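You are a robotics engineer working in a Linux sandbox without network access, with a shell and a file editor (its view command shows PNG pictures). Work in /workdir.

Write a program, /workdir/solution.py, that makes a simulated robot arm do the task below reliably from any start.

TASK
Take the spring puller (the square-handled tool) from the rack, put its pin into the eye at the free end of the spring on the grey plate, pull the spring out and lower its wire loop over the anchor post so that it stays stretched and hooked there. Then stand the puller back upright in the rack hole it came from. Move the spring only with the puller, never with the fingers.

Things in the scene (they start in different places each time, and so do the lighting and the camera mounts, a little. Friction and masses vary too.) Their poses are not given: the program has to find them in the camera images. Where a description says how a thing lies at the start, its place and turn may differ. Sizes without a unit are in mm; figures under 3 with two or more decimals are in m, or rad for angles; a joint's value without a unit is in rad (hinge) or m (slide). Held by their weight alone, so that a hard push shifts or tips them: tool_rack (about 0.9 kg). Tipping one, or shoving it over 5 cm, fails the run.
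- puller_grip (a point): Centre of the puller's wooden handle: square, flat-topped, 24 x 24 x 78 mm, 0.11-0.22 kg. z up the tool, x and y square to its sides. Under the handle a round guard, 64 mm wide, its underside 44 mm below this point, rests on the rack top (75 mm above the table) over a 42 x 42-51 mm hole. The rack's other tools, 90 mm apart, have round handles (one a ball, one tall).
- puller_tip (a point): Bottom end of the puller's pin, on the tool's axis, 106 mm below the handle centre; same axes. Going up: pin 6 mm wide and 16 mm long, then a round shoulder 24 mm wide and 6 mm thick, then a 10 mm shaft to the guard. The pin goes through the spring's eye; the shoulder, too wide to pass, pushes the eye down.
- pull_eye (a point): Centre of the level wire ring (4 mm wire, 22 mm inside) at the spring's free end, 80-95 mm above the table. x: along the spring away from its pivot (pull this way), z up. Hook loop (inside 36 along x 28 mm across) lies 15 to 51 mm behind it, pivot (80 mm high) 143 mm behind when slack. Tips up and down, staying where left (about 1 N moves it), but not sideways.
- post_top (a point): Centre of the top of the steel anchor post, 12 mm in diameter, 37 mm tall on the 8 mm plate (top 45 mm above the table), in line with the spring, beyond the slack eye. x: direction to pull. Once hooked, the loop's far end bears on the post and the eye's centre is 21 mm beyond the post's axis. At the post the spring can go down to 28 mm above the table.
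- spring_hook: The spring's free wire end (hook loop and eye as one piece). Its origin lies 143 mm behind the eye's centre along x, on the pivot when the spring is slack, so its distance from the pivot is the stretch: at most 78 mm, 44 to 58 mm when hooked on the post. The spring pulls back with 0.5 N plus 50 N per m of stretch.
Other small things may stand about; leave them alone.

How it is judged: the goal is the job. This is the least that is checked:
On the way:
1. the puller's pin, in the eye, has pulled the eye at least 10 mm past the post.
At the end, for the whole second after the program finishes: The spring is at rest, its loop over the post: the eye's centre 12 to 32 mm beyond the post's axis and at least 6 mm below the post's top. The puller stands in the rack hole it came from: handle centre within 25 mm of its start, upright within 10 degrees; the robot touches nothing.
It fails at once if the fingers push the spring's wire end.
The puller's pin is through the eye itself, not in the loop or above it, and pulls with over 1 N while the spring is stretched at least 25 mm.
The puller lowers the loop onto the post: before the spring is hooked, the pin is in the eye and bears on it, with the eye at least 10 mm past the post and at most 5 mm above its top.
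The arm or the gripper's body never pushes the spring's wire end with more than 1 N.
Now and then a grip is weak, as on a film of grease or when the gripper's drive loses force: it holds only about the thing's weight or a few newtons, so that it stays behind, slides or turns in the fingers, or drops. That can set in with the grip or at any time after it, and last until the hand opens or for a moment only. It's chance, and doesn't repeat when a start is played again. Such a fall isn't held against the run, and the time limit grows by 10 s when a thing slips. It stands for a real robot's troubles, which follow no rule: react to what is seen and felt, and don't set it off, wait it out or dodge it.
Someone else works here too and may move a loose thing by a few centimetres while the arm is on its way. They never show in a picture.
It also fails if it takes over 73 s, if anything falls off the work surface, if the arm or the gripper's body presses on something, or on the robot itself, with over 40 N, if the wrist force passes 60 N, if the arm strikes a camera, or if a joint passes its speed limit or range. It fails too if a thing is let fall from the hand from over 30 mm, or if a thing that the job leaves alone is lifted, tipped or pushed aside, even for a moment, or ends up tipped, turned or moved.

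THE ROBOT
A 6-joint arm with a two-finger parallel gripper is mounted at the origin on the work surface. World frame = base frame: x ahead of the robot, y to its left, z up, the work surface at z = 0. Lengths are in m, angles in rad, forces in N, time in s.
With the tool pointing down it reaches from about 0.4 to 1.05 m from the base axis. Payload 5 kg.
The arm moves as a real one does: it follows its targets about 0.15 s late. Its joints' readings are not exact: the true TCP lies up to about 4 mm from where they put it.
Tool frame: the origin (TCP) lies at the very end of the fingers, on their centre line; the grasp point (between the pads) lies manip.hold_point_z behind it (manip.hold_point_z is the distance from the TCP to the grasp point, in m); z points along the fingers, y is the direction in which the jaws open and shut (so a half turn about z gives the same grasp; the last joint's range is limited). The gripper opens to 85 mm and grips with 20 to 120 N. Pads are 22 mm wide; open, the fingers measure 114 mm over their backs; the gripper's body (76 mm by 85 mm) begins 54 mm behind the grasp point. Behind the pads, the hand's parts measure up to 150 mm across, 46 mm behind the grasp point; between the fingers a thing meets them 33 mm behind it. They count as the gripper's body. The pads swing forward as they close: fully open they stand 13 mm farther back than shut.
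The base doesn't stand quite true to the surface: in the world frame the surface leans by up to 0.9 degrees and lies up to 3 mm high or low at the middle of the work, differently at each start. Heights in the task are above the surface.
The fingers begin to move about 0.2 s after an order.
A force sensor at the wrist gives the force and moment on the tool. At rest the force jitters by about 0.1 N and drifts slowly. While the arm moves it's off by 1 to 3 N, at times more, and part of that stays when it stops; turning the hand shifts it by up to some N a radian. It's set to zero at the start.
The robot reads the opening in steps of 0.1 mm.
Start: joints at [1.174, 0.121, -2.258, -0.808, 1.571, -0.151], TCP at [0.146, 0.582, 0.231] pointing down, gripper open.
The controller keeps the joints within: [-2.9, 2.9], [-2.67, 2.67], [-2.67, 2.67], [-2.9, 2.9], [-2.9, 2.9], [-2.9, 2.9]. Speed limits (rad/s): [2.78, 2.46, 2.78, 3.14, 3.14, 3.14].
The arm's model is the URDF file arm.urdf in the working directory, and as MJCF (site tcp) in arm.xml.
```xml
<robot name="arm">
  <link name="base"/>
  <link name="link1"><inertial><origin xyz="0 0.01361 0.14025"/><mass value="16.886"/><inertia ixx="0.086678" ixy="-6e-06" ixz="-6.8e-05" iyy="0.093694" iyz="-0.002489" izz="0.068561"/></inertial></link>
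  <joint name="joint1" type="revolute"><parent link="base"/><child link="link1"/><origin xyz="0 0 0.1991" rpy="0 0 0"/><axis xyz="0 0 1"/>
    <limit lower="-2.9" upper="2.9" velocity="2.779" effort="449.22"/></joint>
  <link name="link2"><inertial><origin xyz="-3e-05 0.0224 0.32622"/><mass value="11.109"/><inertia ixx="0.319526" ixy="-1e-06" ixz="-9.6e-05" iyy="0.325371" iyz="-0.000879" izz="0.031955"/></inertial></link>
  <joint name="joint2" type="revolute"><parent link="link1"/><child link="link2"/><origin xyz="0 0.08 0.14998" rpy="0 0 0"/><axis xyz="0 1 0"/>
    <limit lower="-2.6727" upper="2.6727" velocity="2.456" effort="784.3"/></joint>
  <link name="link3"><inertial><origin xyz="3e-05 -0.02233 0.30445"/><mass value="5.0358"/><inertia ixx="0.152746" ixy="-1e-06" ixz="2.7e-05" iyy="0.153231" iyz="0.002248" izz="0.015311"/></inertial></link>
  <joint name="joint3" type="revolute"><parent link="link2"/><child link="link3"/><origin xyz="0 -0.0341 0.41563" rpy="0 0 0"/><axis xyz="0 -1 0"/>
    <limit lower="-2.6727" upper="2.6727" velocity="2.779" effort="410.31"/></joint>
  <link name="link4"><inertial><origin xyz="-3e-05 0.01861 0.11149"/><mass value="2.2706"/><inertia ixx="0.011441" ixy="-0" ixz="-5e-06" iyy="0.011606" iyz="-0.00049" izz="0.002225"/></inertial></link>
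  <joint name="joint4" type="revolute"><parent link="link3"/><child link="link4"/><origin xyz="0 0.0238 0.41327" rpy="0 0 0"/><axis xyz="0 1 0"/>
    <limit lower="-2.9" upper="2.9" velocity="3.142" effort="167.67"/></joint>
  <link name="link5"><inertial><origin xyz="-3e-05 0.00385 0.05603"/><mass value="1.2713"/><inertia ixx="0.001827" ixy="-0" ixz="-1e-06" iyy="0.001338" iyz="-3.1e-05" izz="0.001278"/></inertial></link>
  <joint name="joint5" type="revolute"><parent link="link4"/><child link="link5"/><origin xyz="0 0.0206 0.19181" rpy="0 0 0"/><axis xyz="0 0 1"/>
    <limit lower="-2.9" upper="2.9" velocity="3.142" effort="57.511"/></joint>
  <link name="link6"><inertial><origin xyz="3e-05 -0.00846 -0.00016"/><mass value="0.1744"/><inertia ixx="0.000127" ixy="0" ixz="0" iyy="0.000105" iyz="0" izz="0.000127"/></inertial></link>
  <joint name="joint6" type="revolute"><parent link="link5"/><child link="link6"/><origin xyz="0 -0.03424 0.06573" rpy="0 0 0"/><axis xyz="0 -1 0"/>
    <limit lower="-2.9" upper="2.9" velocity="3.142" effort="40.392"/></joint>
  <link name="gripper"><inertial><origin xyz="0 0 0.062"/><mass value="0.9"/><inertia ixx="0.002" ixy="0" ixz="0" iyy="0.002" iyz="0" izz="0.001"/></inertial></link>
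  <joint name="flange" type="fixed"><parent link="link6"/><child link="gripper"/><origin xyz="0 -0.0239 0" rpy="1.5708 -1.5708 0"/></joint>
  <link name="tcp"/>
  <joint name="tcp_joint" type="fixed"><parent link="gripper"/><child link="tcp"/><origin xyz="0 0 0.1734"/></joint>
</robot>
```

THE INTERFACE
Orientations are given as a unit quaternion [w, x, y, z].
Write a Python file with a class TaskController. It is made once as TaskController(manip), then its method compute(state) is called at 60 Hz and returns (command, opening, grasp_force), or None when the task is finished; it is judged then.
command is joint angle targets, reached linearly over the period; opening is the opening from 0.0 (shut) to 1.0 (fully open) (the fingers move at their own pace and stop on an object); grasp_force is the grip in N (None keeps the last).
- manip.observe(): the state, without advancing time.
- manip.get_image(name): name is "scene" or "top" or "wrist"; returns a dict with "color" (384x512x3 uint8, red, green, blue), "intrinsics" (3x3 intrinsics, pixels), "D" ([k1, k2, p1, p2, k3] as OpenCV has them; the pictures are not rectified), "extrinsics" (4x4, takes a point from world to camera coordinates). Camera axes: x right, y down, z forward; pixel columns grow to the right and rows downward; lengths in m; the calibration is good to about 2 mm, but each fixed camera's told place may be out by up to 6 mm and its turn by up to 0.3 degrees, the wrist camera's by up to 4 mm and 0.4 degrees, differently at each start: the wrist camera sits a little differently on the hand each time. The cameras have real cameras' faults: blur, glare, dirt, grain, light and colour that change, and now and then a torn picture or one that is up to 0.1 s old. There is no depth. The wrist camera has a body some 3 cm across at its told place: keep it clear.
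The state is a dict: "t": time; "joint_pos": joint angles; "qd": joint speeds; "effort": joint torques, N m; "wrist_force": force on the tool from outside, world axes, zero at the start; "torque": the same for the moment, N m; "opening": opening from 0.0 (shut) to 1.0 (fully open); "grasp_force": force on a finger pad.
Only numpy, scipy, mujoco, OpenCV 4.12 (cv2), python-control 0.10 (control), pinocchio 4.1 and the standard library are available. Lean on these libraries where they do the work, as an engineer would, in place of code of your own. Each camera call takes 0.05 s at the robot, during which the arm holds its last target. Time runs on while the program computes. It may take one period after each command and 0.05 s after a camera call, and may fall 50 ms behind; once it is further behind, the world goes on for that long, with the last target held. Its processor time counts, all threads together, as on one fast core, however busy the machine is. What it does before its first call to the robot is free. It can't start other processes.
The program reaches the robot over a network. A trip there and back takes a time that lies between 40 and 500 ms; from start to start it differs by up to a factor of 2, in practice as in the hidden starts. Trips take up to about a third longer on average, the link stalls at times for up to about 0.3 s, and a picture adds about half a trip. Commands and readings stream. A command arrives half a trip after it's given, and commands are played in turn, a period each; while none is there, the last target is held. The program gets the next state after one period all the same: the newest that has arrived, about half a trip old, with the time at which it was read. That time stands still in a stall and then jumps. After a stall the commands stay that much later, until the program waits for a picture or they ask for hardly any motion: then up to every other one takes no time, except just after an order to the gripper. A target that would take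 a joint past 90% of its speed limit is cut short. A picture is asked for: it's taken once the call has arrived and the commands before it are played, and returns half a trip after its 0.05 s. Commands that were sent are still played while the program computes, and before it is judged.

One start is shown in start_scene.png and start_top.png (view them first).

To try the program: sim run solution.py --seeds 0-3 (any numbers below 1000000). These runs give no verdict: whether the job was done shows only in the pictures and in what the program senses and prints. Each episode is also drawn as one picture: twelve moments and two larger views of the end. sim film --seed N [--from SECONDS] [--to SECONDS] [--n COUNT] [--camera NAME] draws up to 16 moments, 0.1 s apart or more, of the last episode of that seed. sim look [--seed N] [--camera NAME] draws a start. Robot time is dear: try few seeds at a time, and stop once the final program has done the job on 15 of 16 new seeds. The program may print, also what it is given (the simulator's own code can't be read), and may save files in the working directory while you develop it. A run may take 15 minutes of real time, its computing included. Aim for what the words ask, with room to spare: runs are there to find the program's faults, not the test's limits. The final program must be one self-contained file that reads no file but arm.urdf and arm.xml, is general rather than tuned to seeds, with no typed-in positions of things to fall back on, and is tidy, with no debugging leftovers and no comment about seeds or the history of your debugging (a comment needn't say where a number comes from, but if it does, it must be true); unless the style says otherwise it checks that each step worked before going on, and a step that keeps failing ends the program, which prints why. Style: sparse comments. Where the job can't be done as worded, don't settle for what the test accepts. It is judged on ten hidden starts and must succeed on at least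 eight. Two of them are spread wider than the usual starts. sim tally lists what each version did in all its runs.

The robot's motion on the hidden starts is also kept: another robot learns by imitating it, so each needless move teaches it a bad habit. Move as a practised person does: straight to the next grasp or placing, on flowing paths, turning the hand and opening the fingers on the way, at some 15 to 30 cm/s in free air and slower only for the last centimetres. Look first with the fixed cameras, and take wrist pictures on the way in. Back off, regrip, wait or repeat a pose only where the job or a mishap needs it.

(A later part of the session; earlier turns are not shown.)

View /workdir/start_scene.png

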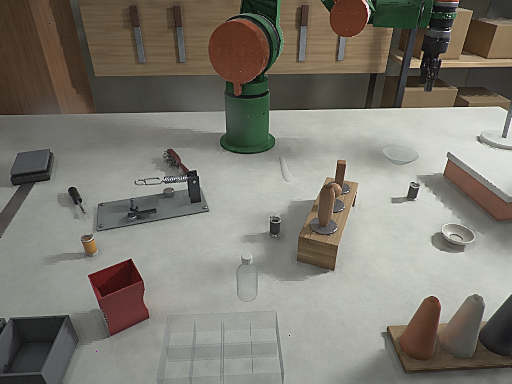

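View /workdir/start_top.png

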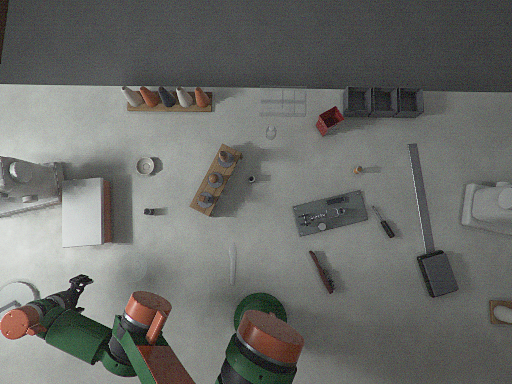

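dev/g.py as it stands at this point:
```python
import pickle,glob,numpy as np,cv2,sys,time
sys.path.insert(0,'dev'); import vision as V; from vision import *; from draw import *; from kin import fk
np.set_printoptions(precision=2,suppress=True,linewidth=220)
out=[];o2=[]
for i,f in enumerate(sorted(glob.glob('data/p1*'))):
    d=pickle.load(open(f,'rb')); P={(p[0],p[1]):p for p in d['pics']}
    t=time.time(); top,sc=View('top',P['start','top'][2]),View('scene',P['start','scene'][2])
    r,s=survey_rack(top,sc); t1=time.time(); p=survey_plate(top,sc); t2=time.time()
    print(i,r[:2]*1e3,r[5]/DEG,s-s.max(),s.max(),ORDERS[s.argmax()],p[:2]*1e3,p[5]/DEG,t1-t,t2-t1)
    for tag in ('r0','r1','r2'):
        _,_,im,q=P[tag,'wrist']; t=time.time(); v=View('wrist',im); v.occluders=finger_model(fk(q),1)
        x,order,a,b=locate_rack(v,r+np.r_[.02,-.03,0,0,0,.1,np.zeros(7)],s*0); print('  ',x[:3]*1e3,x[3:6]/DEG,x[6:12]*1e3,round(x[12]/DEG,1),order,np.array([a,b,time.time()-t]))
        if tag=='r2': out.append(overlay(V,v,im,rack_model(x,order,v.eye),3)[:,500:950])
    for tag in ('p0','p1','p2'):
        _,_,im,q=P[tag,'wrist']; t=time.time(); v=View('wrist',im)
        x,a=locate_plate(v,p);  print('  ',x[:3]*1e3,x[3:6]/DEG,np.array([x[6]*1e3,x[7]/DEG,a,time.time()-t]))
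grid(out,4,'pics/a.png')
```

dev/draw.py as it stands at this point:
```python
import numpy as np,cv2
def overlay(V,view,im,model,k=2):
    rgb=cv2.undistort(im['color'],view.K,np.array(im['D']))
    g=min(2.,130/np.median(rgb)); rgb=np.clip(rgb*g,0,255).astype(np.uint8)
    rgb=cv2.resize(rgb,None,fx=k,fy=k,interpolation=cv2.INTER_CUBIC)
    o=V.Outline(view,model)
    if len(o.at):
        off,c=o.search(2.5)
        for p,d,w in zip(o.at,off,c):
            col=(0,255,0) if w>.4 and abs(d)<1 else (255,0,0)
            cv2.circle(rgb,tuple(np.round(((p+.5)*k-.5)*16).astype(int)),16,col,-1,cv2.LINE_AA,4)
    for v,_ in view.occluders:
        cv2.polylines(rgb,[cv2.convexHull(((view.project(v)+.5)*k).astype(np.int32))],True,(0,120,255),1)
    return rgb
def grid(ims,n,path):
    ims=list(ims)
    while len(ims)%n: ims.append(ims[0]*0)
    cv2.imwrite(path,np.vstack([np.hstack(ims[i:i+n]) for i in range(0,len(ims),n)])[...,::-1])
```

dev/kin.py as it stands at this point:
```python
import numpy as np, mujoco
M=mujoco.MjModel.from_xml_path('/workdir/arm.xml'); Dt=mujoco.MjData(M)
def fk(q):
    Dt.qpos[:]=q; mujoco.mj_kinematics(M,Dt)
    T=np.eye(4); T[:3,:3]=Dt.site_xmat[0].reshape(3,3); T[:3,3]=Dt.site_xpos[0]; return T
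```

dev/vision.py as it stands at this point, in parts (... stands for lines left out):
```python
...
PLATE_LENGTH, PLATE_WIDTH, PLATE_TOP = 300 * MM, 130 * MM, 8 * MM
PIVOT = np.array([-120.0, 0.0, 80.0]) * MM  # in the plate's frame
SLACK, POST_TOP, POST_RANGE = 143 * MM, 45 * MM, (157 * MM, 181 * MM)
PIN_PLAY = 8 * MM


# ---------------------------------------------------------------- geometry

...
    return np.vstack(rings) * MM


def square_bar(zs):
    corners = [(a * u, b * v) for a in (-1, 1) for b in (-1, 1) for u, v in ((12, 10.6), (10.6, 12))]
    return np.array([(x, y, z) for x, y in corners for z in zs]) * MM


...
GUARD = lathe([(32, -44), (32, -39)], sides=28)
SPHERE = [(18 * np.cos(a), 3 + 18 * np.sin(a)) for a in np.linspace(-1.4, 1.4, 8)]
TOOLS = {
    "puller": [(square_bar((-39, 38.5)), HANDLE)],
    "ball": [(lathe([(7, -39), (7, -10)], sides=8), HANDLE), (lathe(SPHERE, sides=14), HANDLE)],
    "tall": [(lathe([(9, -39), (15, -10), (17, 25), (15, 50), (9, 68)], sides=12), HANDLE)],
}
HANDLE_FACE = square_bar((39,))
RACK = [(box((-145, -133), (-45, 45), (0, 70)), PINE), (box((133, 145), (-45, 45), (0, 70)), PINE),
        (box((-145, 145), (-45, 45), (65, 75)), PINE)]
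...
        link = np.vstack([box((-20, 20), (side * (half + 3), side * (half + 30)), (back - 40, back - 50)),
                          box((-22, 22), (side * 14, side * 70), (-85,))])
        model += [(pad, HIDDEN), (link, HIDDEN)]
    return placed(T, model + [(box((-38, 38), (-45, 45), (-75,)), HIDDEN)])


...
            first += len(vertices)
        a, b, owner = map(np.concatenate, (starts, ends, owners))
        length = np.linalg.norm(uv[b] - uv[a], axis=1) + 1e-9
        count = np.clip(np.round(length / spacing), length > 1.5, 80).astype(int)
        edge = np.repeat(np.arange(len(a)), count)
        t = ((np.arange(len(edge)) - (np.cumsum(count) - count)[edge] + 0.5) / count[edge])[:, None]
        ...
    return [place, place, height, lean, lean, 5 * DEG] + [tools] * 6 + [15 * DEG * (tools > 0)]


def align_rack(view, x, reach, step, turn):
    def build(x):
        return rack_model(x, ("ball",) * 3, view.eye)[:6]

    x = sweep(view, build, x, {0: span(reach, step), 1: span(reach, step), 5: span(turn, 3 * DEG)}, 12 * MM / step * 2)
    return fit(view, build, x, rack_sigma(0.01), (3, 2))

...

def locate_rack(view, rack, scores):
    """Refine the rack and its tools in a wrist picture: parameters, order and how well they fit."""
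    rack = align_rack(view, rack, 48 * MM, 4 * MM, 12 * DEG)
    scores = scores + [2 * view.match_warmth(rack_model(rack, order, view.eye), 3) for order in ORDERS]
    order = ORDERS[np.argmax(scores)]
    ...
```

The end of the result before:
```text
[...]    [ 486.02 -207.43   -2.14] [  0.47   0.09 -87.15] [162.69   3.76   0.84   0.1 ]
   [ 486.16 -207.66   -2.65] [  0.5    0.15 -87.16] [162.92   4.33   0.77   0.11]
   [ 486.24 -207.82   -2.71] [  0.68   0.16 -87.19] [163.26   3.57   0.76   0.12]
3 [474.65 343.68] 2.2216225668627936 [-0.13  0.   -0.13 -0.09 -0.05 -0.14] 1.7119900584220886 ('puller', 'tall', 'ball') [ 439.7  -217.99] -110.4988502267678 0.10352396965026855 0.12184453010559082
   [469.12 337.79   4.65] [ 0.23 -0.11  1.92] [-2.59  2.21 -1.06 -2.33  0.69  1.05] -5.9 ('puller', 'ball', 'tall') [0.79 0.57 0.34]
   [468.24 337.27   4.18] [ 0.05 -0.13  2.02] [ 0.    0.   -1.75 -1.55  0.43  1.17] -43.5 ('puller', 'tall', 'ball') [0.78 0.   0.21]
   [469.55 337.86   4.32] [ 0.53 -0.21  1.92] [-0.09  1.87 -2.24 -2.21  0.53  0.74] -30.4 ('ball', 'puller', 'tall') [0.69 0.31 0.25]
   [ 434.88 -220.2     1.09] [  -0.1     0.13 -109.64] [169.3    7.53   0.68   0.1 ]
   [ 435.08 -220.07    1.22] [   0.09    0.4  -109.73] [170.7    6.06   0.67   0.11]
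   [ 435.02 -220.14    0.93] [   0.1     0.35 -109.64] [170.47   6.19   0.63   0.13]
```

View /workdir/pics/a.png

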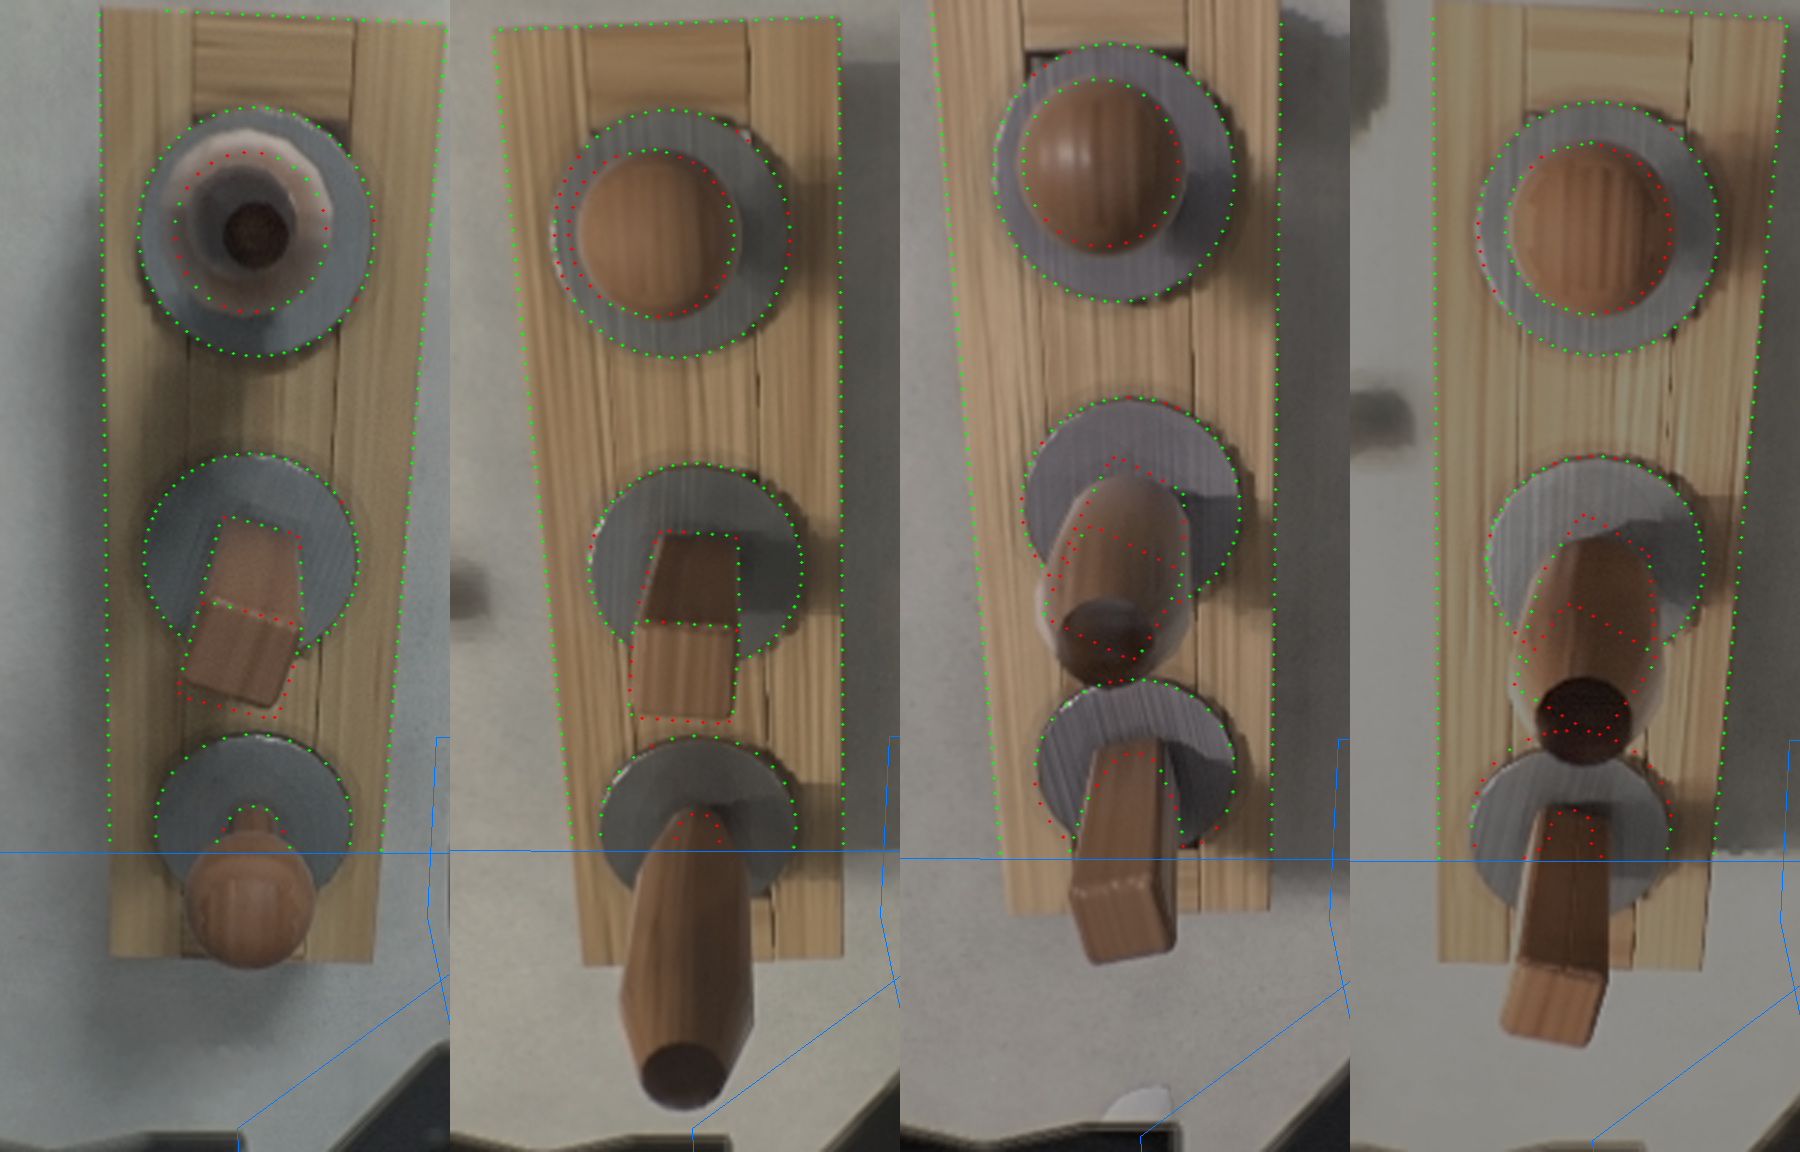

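```bash
cd /workdir; python - <<'E'
s=open('dev/vision.py').read()
s=s.replace("return placed(T, model + [(box((-38, 38), (-45, 45), (-75,)), HIDDEN)])","return placed(T, model)")
s=s.replace('''def square_bar(zs):
    corners = [(a * u, b * v) for a in (-1, 1) for b in (-1, 1) for u, v in ((12, 10.6), (10.6, 12))]
    return np.array([(x, y, z) for x, y in corners for z in zs]) * MM''','''def square_bar(profile):
    corners = [(a * u, b * v) for a in (-1, 1) for b in (-1, 1) for u, v in ((1, 0.88), (0.88, 1))]
    return np.array([(x * half, y * half, z) for x, y in corners for half, z in profile]) * MM''')
s=s.replace("square_bar((-39, 38.5))","square_bar([(12, -39), (12, 37)])").replace("square_bar((39,))","square_bar([(11.6, 38.4)])")
s=s.replace("[(9, -39), (15, -10), (17, 25), (15, 50), (9, 68)]","[(9, -39), (15, -10), (16.5, 20), (16, 42), (9, 67)]")
s=s.replace("def align_rack(view, x, reach, step, turn):","def align_rack(view, x, reach, step, turn, spacing=6):").replace("5: span(turn, 3 * DEG)}, 12 * MM / step * 2)","5: span(turn, 3 * DEG)}, spacing)")
s=s.replace("48 * MM, 4 * MM, 12 * DEG)","48 * MM, 4 * MM, 9 * DEG, 16)")
s=s.replace("count = np.clip(np.round(length / spacing), length > 1.5, 80).astype(int)","count = np.diff(np.round(np.cumsum(np.minimum(length / spacing, 80))), prepend=0).astype(int)")
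s+='''

def locate_held(view, expected):
    """Pose of the puller in the hand, found near the expected one, and how well it fits."""
    def frame(x):
        return expected @ pose(x[:3] + GRIP_HEIGHT * UP, x[3:6]) @ pose(-GRIP_HEIGHT * UP)

    def build(x):
        return puller_model(frame(x))

    def refine(start):
        x = fit(view, build, start * (1, 0, 1, 0, 1, 0), [4 * MM, 3 * MM, 6 * MM, 0.5 * DEG, 1.5 * DEG, 0.7 * DEG], (5, 3, 2), start)
        return frame(x), Outline(view, build(x), 3).support()

    near = {0: span(6 * MM, 2 * MM), 1: span(6 * MM, 2 * MM), 2: span(6 * MM, 3 * MM)}
    return refine(sweep(view, build, np.zeros(6), near, 5))


def locate_hook(view, plate, tilt, stretch):
    """Find the stretched spring near the given tilt and stretch: parameters and how well the wire fits."""
    def wire(x):
        return plate_model(x)[-3:]

    prior = np.r_[plate[:7], tilt, stretch, np.zeros(4)]
    x = fit(view, plate_model, prior, [2 * MM] * 3 + [0] * 6 + [2 * MM] * 4, (4, 3))
    x = sweep(view, wire, x, {7: span(3 * DEG, 0.5 * DEG), 8: span(12 * MM, MM)}, 3)
    prior[7:9] = x[7:9]
    x = fit(view, plate_model, prior, [2 * MM] * 3 + [0] * 4 + [DEG, 2 * MM] + [2 * MM] * 4, (2.5, 2), x)
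    outline = Outline(view, plate_model(x), 3)
    return x, outline.support(outline.wire)
'''
s=s.replace("PIN_PLAY = 8 * MM\n","PIN_PLAY = 8 * MM\nGRIP_HEIGHT = 16 * MM  # grasp point above the handle's centre\n")
open('dev/vision.py','w').write(s)
E
python dev/g.py | grep -v '\] \[.*\] \[[^]]*\]$'
cat > dev/control.py <<'E'


# ---------------------------------------------------------------- the arm
# A hand pose is (grasp point x, y, z, yaw, pitch). Pitch swings the fingertips towards the base.

RATE = 60
JOINT_LIMITS = np.array([2.9, 2.67, 2.67, 2.9, 2.9, 2.9]) - 0.01
STROKE = 85 * MM
FAST, BRISK, SLOW, CREEP = 0.27, 0.16, 0.07, 0.04
TURN_SPEED = 1.1
SMOOTHING = np.hanning(29)[1:-1] / np.hanning(29).sum()


class Arm:
    def __init__(self, hold_point):
        self.model = mujoco.MjModel.from_xml_path("arm.xml")
        self.data = mujoco.MjData(self.model)
        self.hold_point = hold_point

    def forward(self, q):
        self.data.qpos[:] = q
        mujoco.mj_kinematics(self.model, self.data)
        T = pose(self.data.site_xpos[0])
        T[:3, :3] = self.data.site_xmat[0].reshape(3, 3)
        return T

    def tcp(self, hand):
        return pose(hand[:3], (0, hand[4], hand[3])) @ np.diag([1, -1, -1, 1]) @ pose(self.hold_point * UP)

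    def inverse(self, hand, q, iterations=2):
        goal, J = self.tcp(hand), np.zeros((6, 6))
        for _ in range(iterations):
            T = self.forward(q)
            mujoco.mj_comPos(self.model, self.data)
            mujoco.mj_jacSite(self.model, self.data, J[:3], J[3:], 0)
            error = np.r_[goal[:3, 3] - T[:3, 3], cv2.Rodrigues(goal[:3, :3] @ T[:3, :3].T)[0].ravel()]
            q = q + np.clip(np.linalg.solve(J.T @ J + 1e-6 * np.eye(6), J.T @ error), -0.3, 0.3)
        return q


def flowing_path(start, legs):
    """Hand poses, one a period, through legs of (pose, speed) with rounded corners."""
    poses = np.array([start] + [hand for hand, _ in legs])
    steps = np.diff(poses, axis=0)
    durations = np.maximum(np.linalg.norm(steps[:, :3], axis=1) / [speed for _, speed in legs],
                           np.abs(steps[:, 3:]).max(1) / TURN_SPEED)
    times = np.r_[0, np.cumsum(durations + 1e-6)]
    ticks = np.arange(2 - len(SMOOTHING), times[-1] * RATE + len(SMOOTHING)) / RATE
    return np.column_stack([np.convolve(np.interp(ticks, times, column), SMOOTHING, "valid") for column in poses.T])


def arc(start, end, speed):
    """Legs from start to end that bow away from the base only as far as the elbow needs."""
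    legs = []
    for share in np.linspace(0, 1, 9)[1:]:
        hand = start + share * (end - start)
        radius = min(np.hypot(*start[:2]), np.hypot(*end[:2]), 0.46)
        hand[:2] *= max(1, radius / np.hypot(*hand[:2]))
        legs.append((hand, speed))
    return legs


def raised(hand, height):
    return hand + (0, 0, height, 0, 0)


# ---------------------------------------------------------------- the job

PITCH = 15 * DEG
GRIP_FORCE, OPEN = 90.0, 0.7
CARRY_HEIGHT = 135 * MM  # of the pin's tip
EYE_PULLED, EYE_DOWN = 62 * MM, 28 * MM
PAST_POST, HOOKED, PIN_FREE = 32 * MM, 21 * MM, 24.5 * MM


class Failure(Exception):
    """The job cannot go on."""


class TaskController:
    def __init__(self, manip):
        self.manip = manip
        self.arm = Arm(manip.hold_point_z)
        self.opening = 1.0
        self.held = None
        self.steps = self.job()

    def compute(self, state):
        self.state = state
        try:
            next(self.steps)
        except StopIteration:
            return None
        except Failure as failure:
            print(f"Stopped: {failure}")
            return None
        return self.q, self.opening, GRIP_FORCE

    def note(self, *a):
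        pass

    def gap(self):
        return self.state["opening"] * STROKE

    def wait(self, seconds):
        for _ in range(round(seconds * RATE)):
            yield

    def move(self, *legs):
        for hand in flowing_path(self.hand, legs):
            q = self.arm.inverse(hand, self.q)
            if np.any(np.abs(q) > JOINT_LIMITS):
                raise Failure("a pose the job needs is out of the arm's reach")
            self.hand, self.q = hand, q
            yield

    def look(self, settle=0.15):
        """A wrist picture and the tool frame it was taken from."""
        yield from self.wait(settle)
        view = View("wrist", self.manip.get_image("wrist"))
        tcp = np.linalg.inv(self.mount @ view.E)
        view.occluders = finger_model(tcp, self.state["opening"])
        return view, tcp

    def hand_for_tip(self, tip, yaw):
        """The hand pose that holds the puller upright with its tip at the given point."""
        axis = self.held[:3, 2]
        hand = np.array([0, 0, 0, yaw, np.arctan2(-axis[0], -axis[2])])
        hand[:3] = tip - apply(self.arm.tcp(hand) @ self.held, -TIP_DROP * UP)
        return hand

    def job(self):
        self.q = np.array(self.state["joint_pos"])
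        tcp = self.arm.forward(self.q)
        self.hand = np.r_[apply(tcp, -self.arm.hold_point * UP), heading(tcp), 0]
        self.mount = np.linalg.inv(tcp) @ np.linalg.inv(self.manip.get_image("wrist")["extrinsics"])
        top, scene = (View(name, self.manip.get_image(name)) for name in ("top", "scene"))
        self.rack, scores = survey_rack(top, scene)
        self.plate = survey_plate(top, scene)
        self.opening = OPEN
        slot = ORDERS[np.argmax(scores)].index("puller")
        p = apply(pose(self.rack[:3], self.rack[3:6]), slot_centre(slot) + (-25 * MM, 0, 0.15))
        yield from self.move(*arc(self.hand, np.r_[p, self.rack[5], 5 * DEG], FAST))
        view, tcp = yield from self.look()
        self.rack, order, a, b = locate_rack(view, self.rack, scores)
        self.note("rack", self.rack, order, a, b, scores)
        slot = order.index("puller")
        U = pose(self.rack[:3], self.rack[3:6]) @ tool_in_rack(self.rack, slot)
        grasp = np.r_[apply(U, GRIP_HEIGHT * UP), heading(U), PITCH]
        yield from self.move((raised(grasp, 55 * MM), BRISK), (raised(grasp, 15 * MM), BRISK), (grasp, SLOW))
        self.opening = 0.0
        yield from self.wait(1.2)
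        self.held = np.linalg.inv(self.arm.tcp(grasp)) @ U
        self.note("held", self.held, self.gap())

        def on_plate(along, height):
            return apply(pose(self.plate[:3], self.plate[3:6]), np.array([PIVOT[0] + along, 0, height]))

        yaw = wrap(self.plate[5] + np.pi / 2, np.pi)
        over = self.hand_for_tip(on_plate(SLACK - 10 * MM, CARRY_HEIGHT), yaw)
        up = raised(grasp, CARRY_HEIGHT - 13 * MM)
        yield from self.move((raised(grasp, 10 * MM), SLOW), (up, 0.2), *arc(up, over, FAST))
        view, tcp = yield from self.look()
        U, s = locate_held(view, tcp @ self.held)
        self.held = np.linalg.inv(tcp) @ U
        self.note("held", self.held, s)
        view.occluders += [(v, HIDDEN) for v, _ in puller_model(U)]
        self.plate, s = locate_plate(view, self.plate)
        self.note("plate", self.plate, s)
        yaw = wrap(self.plate[5] + np.pi / 2, np.pi)

        def at(along, eye):
            return self.hand_for_tip(on_plate(along, eye - PIN_LENGTH + MM), yaw)

        eye = eye_in_plate(self.plate[7], 0)[:3, 3]
        post = self.plate[6]
        out = post + PAST_POST + PIN_PLAY
        yield from self.move((at(eye[0] - PIVOT[0], eye[2] + 30 * MM), BRISK), (at(eye[0] - PIVOT[0], eye[2] - 6 * MM), SLOW), (at(out, EYE_PULLED), SLOW))
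        view, tcp = yield from self.look()
        U, s = locate_held(view, tcp @ self.held)
        self.note("held", np.linalg.inv(tcp) @ U, s)
        view.occluders += [(v, HIDDEN) for v, _ in puller_model(U)]
        d = np.array([post + PAST_POST, EYE_PULLED - PIVOT[2]])
        x, s = locate_hook(view, self.plate, np.arctan2(d[1], d[0]), np.hypot(*d) - SLACK)
        self.note("hook", x, s, eye_in_plate(x[7], x[8])[:3, 3] - (PIVOT[0] + post, 0, 0))
        yield from self.move((at(out, EYE_DOWN), CREEP), (at(post + PIN_FREE, EYE_DOWN), 0.03), (at(post + PIN_FREE, EYE_DOWN + 22 * MM), SLOW),
                             (at(post + PIN_FREE - 30 * MM, CARRY_HEIGHT + 15 * MM), BRISK))
        view, tcp = yield from self.look()
        U, s = locate_held(view, tcp @ self.held)
        self.held = np.linalg.inv(tcp) @ U
        self.note("held", self.held, s)
        view.occluders += [(v, HIDDEN) for v, _ in puller_model(U)]
        d = np.array([post + HOOKED, EYE_DOWN - PIVOT[2]])
        x, s = locate_hook(view, self.plate, np.arctan2(d[1], d[0]), np.hypot(*d) - SLACK)
        self.note("hook", x, s, eye_in_plate(x[7], x[8])[:3, 3] - (PIVOT[0] + post, 0, 0))
        yield from self.move(*arc(self.hand, up, FAST), (raised(up, -25 * MM), BRISK))
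        view, tcp = yield from self.look()
        yield from self.move((raised(grasp, 15 * MM), 0.1), (raised(grasp, MM), CREEP))
        self.opening = OPEN
        yield from self.wait(0.8)
        yield from self.move((raised(grasp, 70 * MM), BRISK))
        view, tcp = yield from self.look()
E
cat > dev/logger.py <<'E'


import pickle as _p, time as _t
np.set_printoptions(precision=4, suppress=True, linewidth=200)
_Base = TaskController
class _M:
    def __init__(s, m, c): s.m, s.c, s.hold_point_z = m, c, m.hold_point_z
    def observe(s): return s.m.observe()
    def get_image(s, n):
        im = s.m.get_image(n); s.c._pics.append((len(s.c._log), n, im, dict(s.c.state), s.c.q.copy())); return im
class TaskController(_Base):
    def __init__(s, m):
        s._log, s._pics, s._notes = [], [], []
        super().__init__(_M(m, s))
    def note(s, *a):
        s._notes.append((len(s._pics), s.state['t'], a))
        if a[0] == 'held':
            H = a[1]; print('%.1f held tip' % s.state['t'], apply(H, -TIP_DROP * UP) * 1e3, 'axis', H[:3, 2], *a[2:])
        else: print('%.1f' % s.state['t'], *a)
    def compute(s, st):
        try: r = super().compute(st)
        except Exception:
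            import traceback; traceback.print_exc(); r = None
        s._log.append((st, s.q.copy(), s.opening))
        if r is None or st['t'] > 72:
            f = '/workdir/data/r_%.2f.pkl' % _t.time(); print(f)
            _p.dump(dict(log=s._log, pics=s._pics, notes=s._notes), open(f, 'wb')); return None
        return r
E
cat dev/vision.py dev/control.py dev/logger.py > dev/t.py; sim run dev/t.py --seeds 0-1
```

```text
0 [408.27 324.03] 23.19265474514925 [-0.05 -0.12  0.   -0.06 -0.11 -0.11] 1.8482232689857483 ('ball', 'puller', 'tall') [447.03 -42.13] -71.95753462043835 0.12065291404724121 0.10022974014282227
   [411.56 315.45   1.18] [ 0.06  0.25 22.64] [ 0.17 -2.41 -1.28  0.94  0.65  2.46] -12.6 ('ball', 'tall', 'puller') [0.74 0.15 0.12]
   [409.72 314.67   0.05] [-0.08  0.17 22.61] [-1.17 -1.91 -0.77  1.05  2.02  2.22] -12.3 ('tall', 'puller', 'ball') [0.7  0.55 0.12]
   [411.59 315.4    0.92] [ 0.11  0.31 22.64] [-0.24 -2.52 -1.28  1.03  0.65  2.53] 30.1 ('ball', 'tall', 'puller') [0.72 0.18 0.12]
1 [518.13 302.69] -2.451370713320806 [-0.13 -0.06 -0.13 -0.14  0.   -0.07] 1.8064064383506775 ('tall', 'puller', 'ball') [ 580.58 -203.37] -106.17384584735636 0.1217813491821289 0.11037492752075195
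   [510.71 297.52   0.22] [ 0.19  0.09 -2.95] [-0.91  2.38 -2.55 -0.98  1.99  1.23] -3.8 ('ball', 'puller', 'tall') [0.77 0.71 0.11]
   [510.41 298.17  -0.59] [ 0.01 -0.13 -3.  ] [-0.27  2.4  -2.9  -0.88  1.28  1.42] -5.6 ('tall', 'puller', 'ball') [0.8  0.72 0.1 ]
   [510.59 297.88   0.16] [ 0.37  0.12 -2.93] [-0.96  2.7  -2.61 -0.87  2.09  0.81] -5.7 ('ball', 'puller', 'tall') [0.73 0.69 0.1 ]
2 [572.08 249.49] 26.56225603327188 [-0.11  0.   -0.1  -0.06 -0.05 -0.12] 1.8176379203796387 ('puller', 'tall', 'ball') [ 486.33 -210.94] -86.79852130222247 0.1044161319732666 0.09745502471923828
   [573.   251.39  -0.28] [ 0.19 -0.07 25.79] [ 0.85 -1.23 -1.35 -2.34 -1.18 -0.71] 11.9 ('puller', 'tall', 'ball') [0.77 0.62 0.1 ]
   [573.06 251.66   0.96] [ 0.2  -0.22 25.82] [-0.11 -0.79 -2.54 -2.54 -1.42 -0.61] -0.2 ('puller', 'tall', 'ball') [0.75 0.66 0.09]
   [573.55 251.47  -0.13] [ 0.15 -0.13 25.84] [ 1.9  -1.48 -2.09 -2.53 -1.52 -0.76] 10.0 ('puller', 'tall', 'ball') [0.73 0.64 0.11]
3 [474.58 343.75] 2.2093304809303174 [-0.13  0.   -0.13 -0.09 -0.05 -0.14] 1.7151086926460266 ('puller', 'tall', 'ball') [ 440.05 -217.14] -110.50482563909028 0.10285043716430664 0.10048842430114746
   [468.81 337.83   5.15] [0.28 0.02 1.92] [-2.17  2.18 -0.79 -2.13  0.86  0.99] -6.6 ('puller', 'ball', 'tall') [0.78 0.72 0.1 ]
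   [468.18 337.75   4.01] [ 0.29 -0.11  1.9 ] [-0.27 -1.35 -1.57 -2.87  0.34  1.11] 4.7 ('puller', 'tall', 'ball') [0.77 0.96 0.08]
   [468.55 337.78   5.13] [0.49 0.01 1.9 ] [-1.91  2.38 -1.4  -2.21  1.22  0.78] -7.6 ('puller', 'ball', 'tall') [0.74 0.7  0.1 ]
seed 0: ran (24.31 s, 0.35 s of it while the program computed)
  peaks (forces smoothed over 0.04 s; joint_speed as a share of its limit): {'wrist_N': 17.56, 'joint_speed': 0.22}
  printed:
    2.9 rack [ 0.4673  0.337   0.0034  0.0039  0.0009  0.0283 -0.0011  0.0022  0.0006 -0.0023  0.      0.     -0.1646] ('puller', 'tall', 'ball') 0.8145440458603019 0.7083920839980997 [1.5935 1.7128 1.587  1.6249 1.6655 1.5839]
    5.9 held tip [31.4008 -0.4564 99.1889] axis [-0.2574  0.0037 -0.9663] 0.023037587822014052
    9.3 held tip [30.8175  0.9046 97.7903] axis [-0.2629  0.0038 -0.9648] 0.6628824921376714
    9.3 plate [ 0.4355 -0.2201  0.0013  0.0024  0.0039 -1.9158  0.1705  0.1078  0.      0.0012  0.      0.0003 -0.0003] 0.6544780479843967
    12.1 held tip [ 28.4615   0.8153 101.7442] axis [-0.2651  0.0039 -0.9642] 0.7450656805380361
    12.1 hook [ 0.436  -0.2205  0.0018  0.0024  0.0039 -1.9158  0.1705 -0.0874  0.0591  0.      0.0006  0.     -0.0009] 0.8114114592739392 [0.0308 0.     0.0623]
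    15.4 held tip [30.8611  0.9021 97.6239] axis [-0.2619  0.0048 -0.9651] 0.6905586131326333
    15.4 hook [ 0.4358 -0.2203  0.0019  0.0024  0.0039 -1.9158  0.1705 -0.2543  0.054   0.0012  0.0001  0.0005  0.003 ] 0.6714347037271322 [0.0201 0.     0.0304]
    /workdir/data/r_1799215814.17.pkl
seed 1: ran (22.66 s, 0.09 s of it while the program computed)
  peaks (forces smoothed over 0.04 s; joint_speed as a share of its limit): {'wrist_N': 14.45, 'joint_speed': 0.21}
  printed:
    2.9 rack [ 0.411   0.3149  0.0007  0.0005  0.0022  0.395  -0.0004 -0.0027 -0.0002  0.0012  0.0016  0.0024 -0.263 ] ('ball', 'puller', 'tall') 0.7955626878530059 0.6516329809207592 [1.7933 1.7261 1.8482 1.7858 1.7338 1.7392]
    5.9 held tip [31.3106  0.0143 99.2137] axis [-0.2566 -0.0001 -0.9665] 0.022896252927400468
    8.6 held tip [ 30.1068  -2.2677 100.0092] axis [-0.2543  0.0004 -0.9671] 0.6242038740424644
    8.6 plate [ 0.449  -0.0512  0.0003 -0.0041 -0.0028 -1.2817  0.1671 -0.009   0.      0.0003  0.0002 -0.0005 -0.0001] 0.6298933166865761
    11.2 held tip [ 30.1117  -2.6565 100.891 ] axis [-0.2591 -0.     -0.9659] 0.6481725032812218
    11.2 hook [ 0.4494 -0.0509  0.0004 -0.0041 -0.0028 -1.2817  0.1671 -0.1483  0.0543 -0.      0.0009 -0.0002  0.0006] 0.6905011169763927 [0.028  0.     0.0509]
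    14.5 held tip [ 30.2335  -2.3094 100.2973] axis [-0.2574 -0.0003 -0.9663] 0.6255379757927871
    14.5 hook [ 0.4493 -0.051   0.0006 -0.0041 -0.0028 -1.2817  0.1671 -0.3184  0.054   0.0003  0.0006 -0.0008  0.0002] 0.6980558528213889 [0.0199 0.     0.0183]
    /workdir/data/r_1799215812.66.pkl
seed 0 drawn, picture: /workdir/pics/film_8_0.png
seed 1 drawn, picture: /workdir/pics/film_8_1.png
2 run
```

View /workdir/pics/film_8_1.png

```bash
cd /workdir; cat > dev/show.py <<'E'
import pickle,sys,numpy as np,cv2
sys.path.insert(0,'dev'); from draw import grid; from kin import fk
import matplotlib; matplotlib.use('Agg'); import matplotlib.pyplot as plt
d=pickle.load(open(sys.argv[1],'rb')); tag=sys.argv[2] if len(sys.argv)>2 else ''
grid([p[2]['color'] for p in d['pics'][3:]],3,f'pics/a{tag}.png')
L=d['log']; t=np.array([l[0]['t'] for l in L]); fig,ax=plt.subplots(5,1,figsize=(16,13),sharex=True)
P=np.array([fk(l[0]['joint_pos'])[:3,3] for l in L]); C=np.array([fk(l[1])[:3,3] for l in L])
ax[0].plot(t,P); ax[0].plot(t,C,':'); k=np.r_[True,np.diff(t)>0]
ax[1].plot(t[k][1:],np.linalg.norm(np.diff(P[k],axis=0),axis=1)/np.diff(t[k])); ax[1].set_ylim(0,.4)
ax[2].plot(t,[l[0]['wrist_force'] for l in L]); ax[3].plot(t,[l[0]['torque'] for l in L]); ax[4].plot(t,[l[0]['opening']*85 for l in L]); ax[4].plot(t,[l[0]['grasp_force'] for l in L]); ax[4].plot(t,[l[2]*85 for l in L],':')
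for a in ax:
    a.grid()
    for p in d['pics']: a.axvline(p[3]['t'],c='k',lw=.5)
plt.tight_layout(); plt.savefig(f'pics/b{tag}.png',dpi=90)
E
python dev/show.py data/r_1799215812.66.pkl; python dev/show.py data/r_1799215814.17.pkl 2
```

View /workdir/pics/a.png

View /workdir/pics/b.png

View /workdir/pics/b2.png

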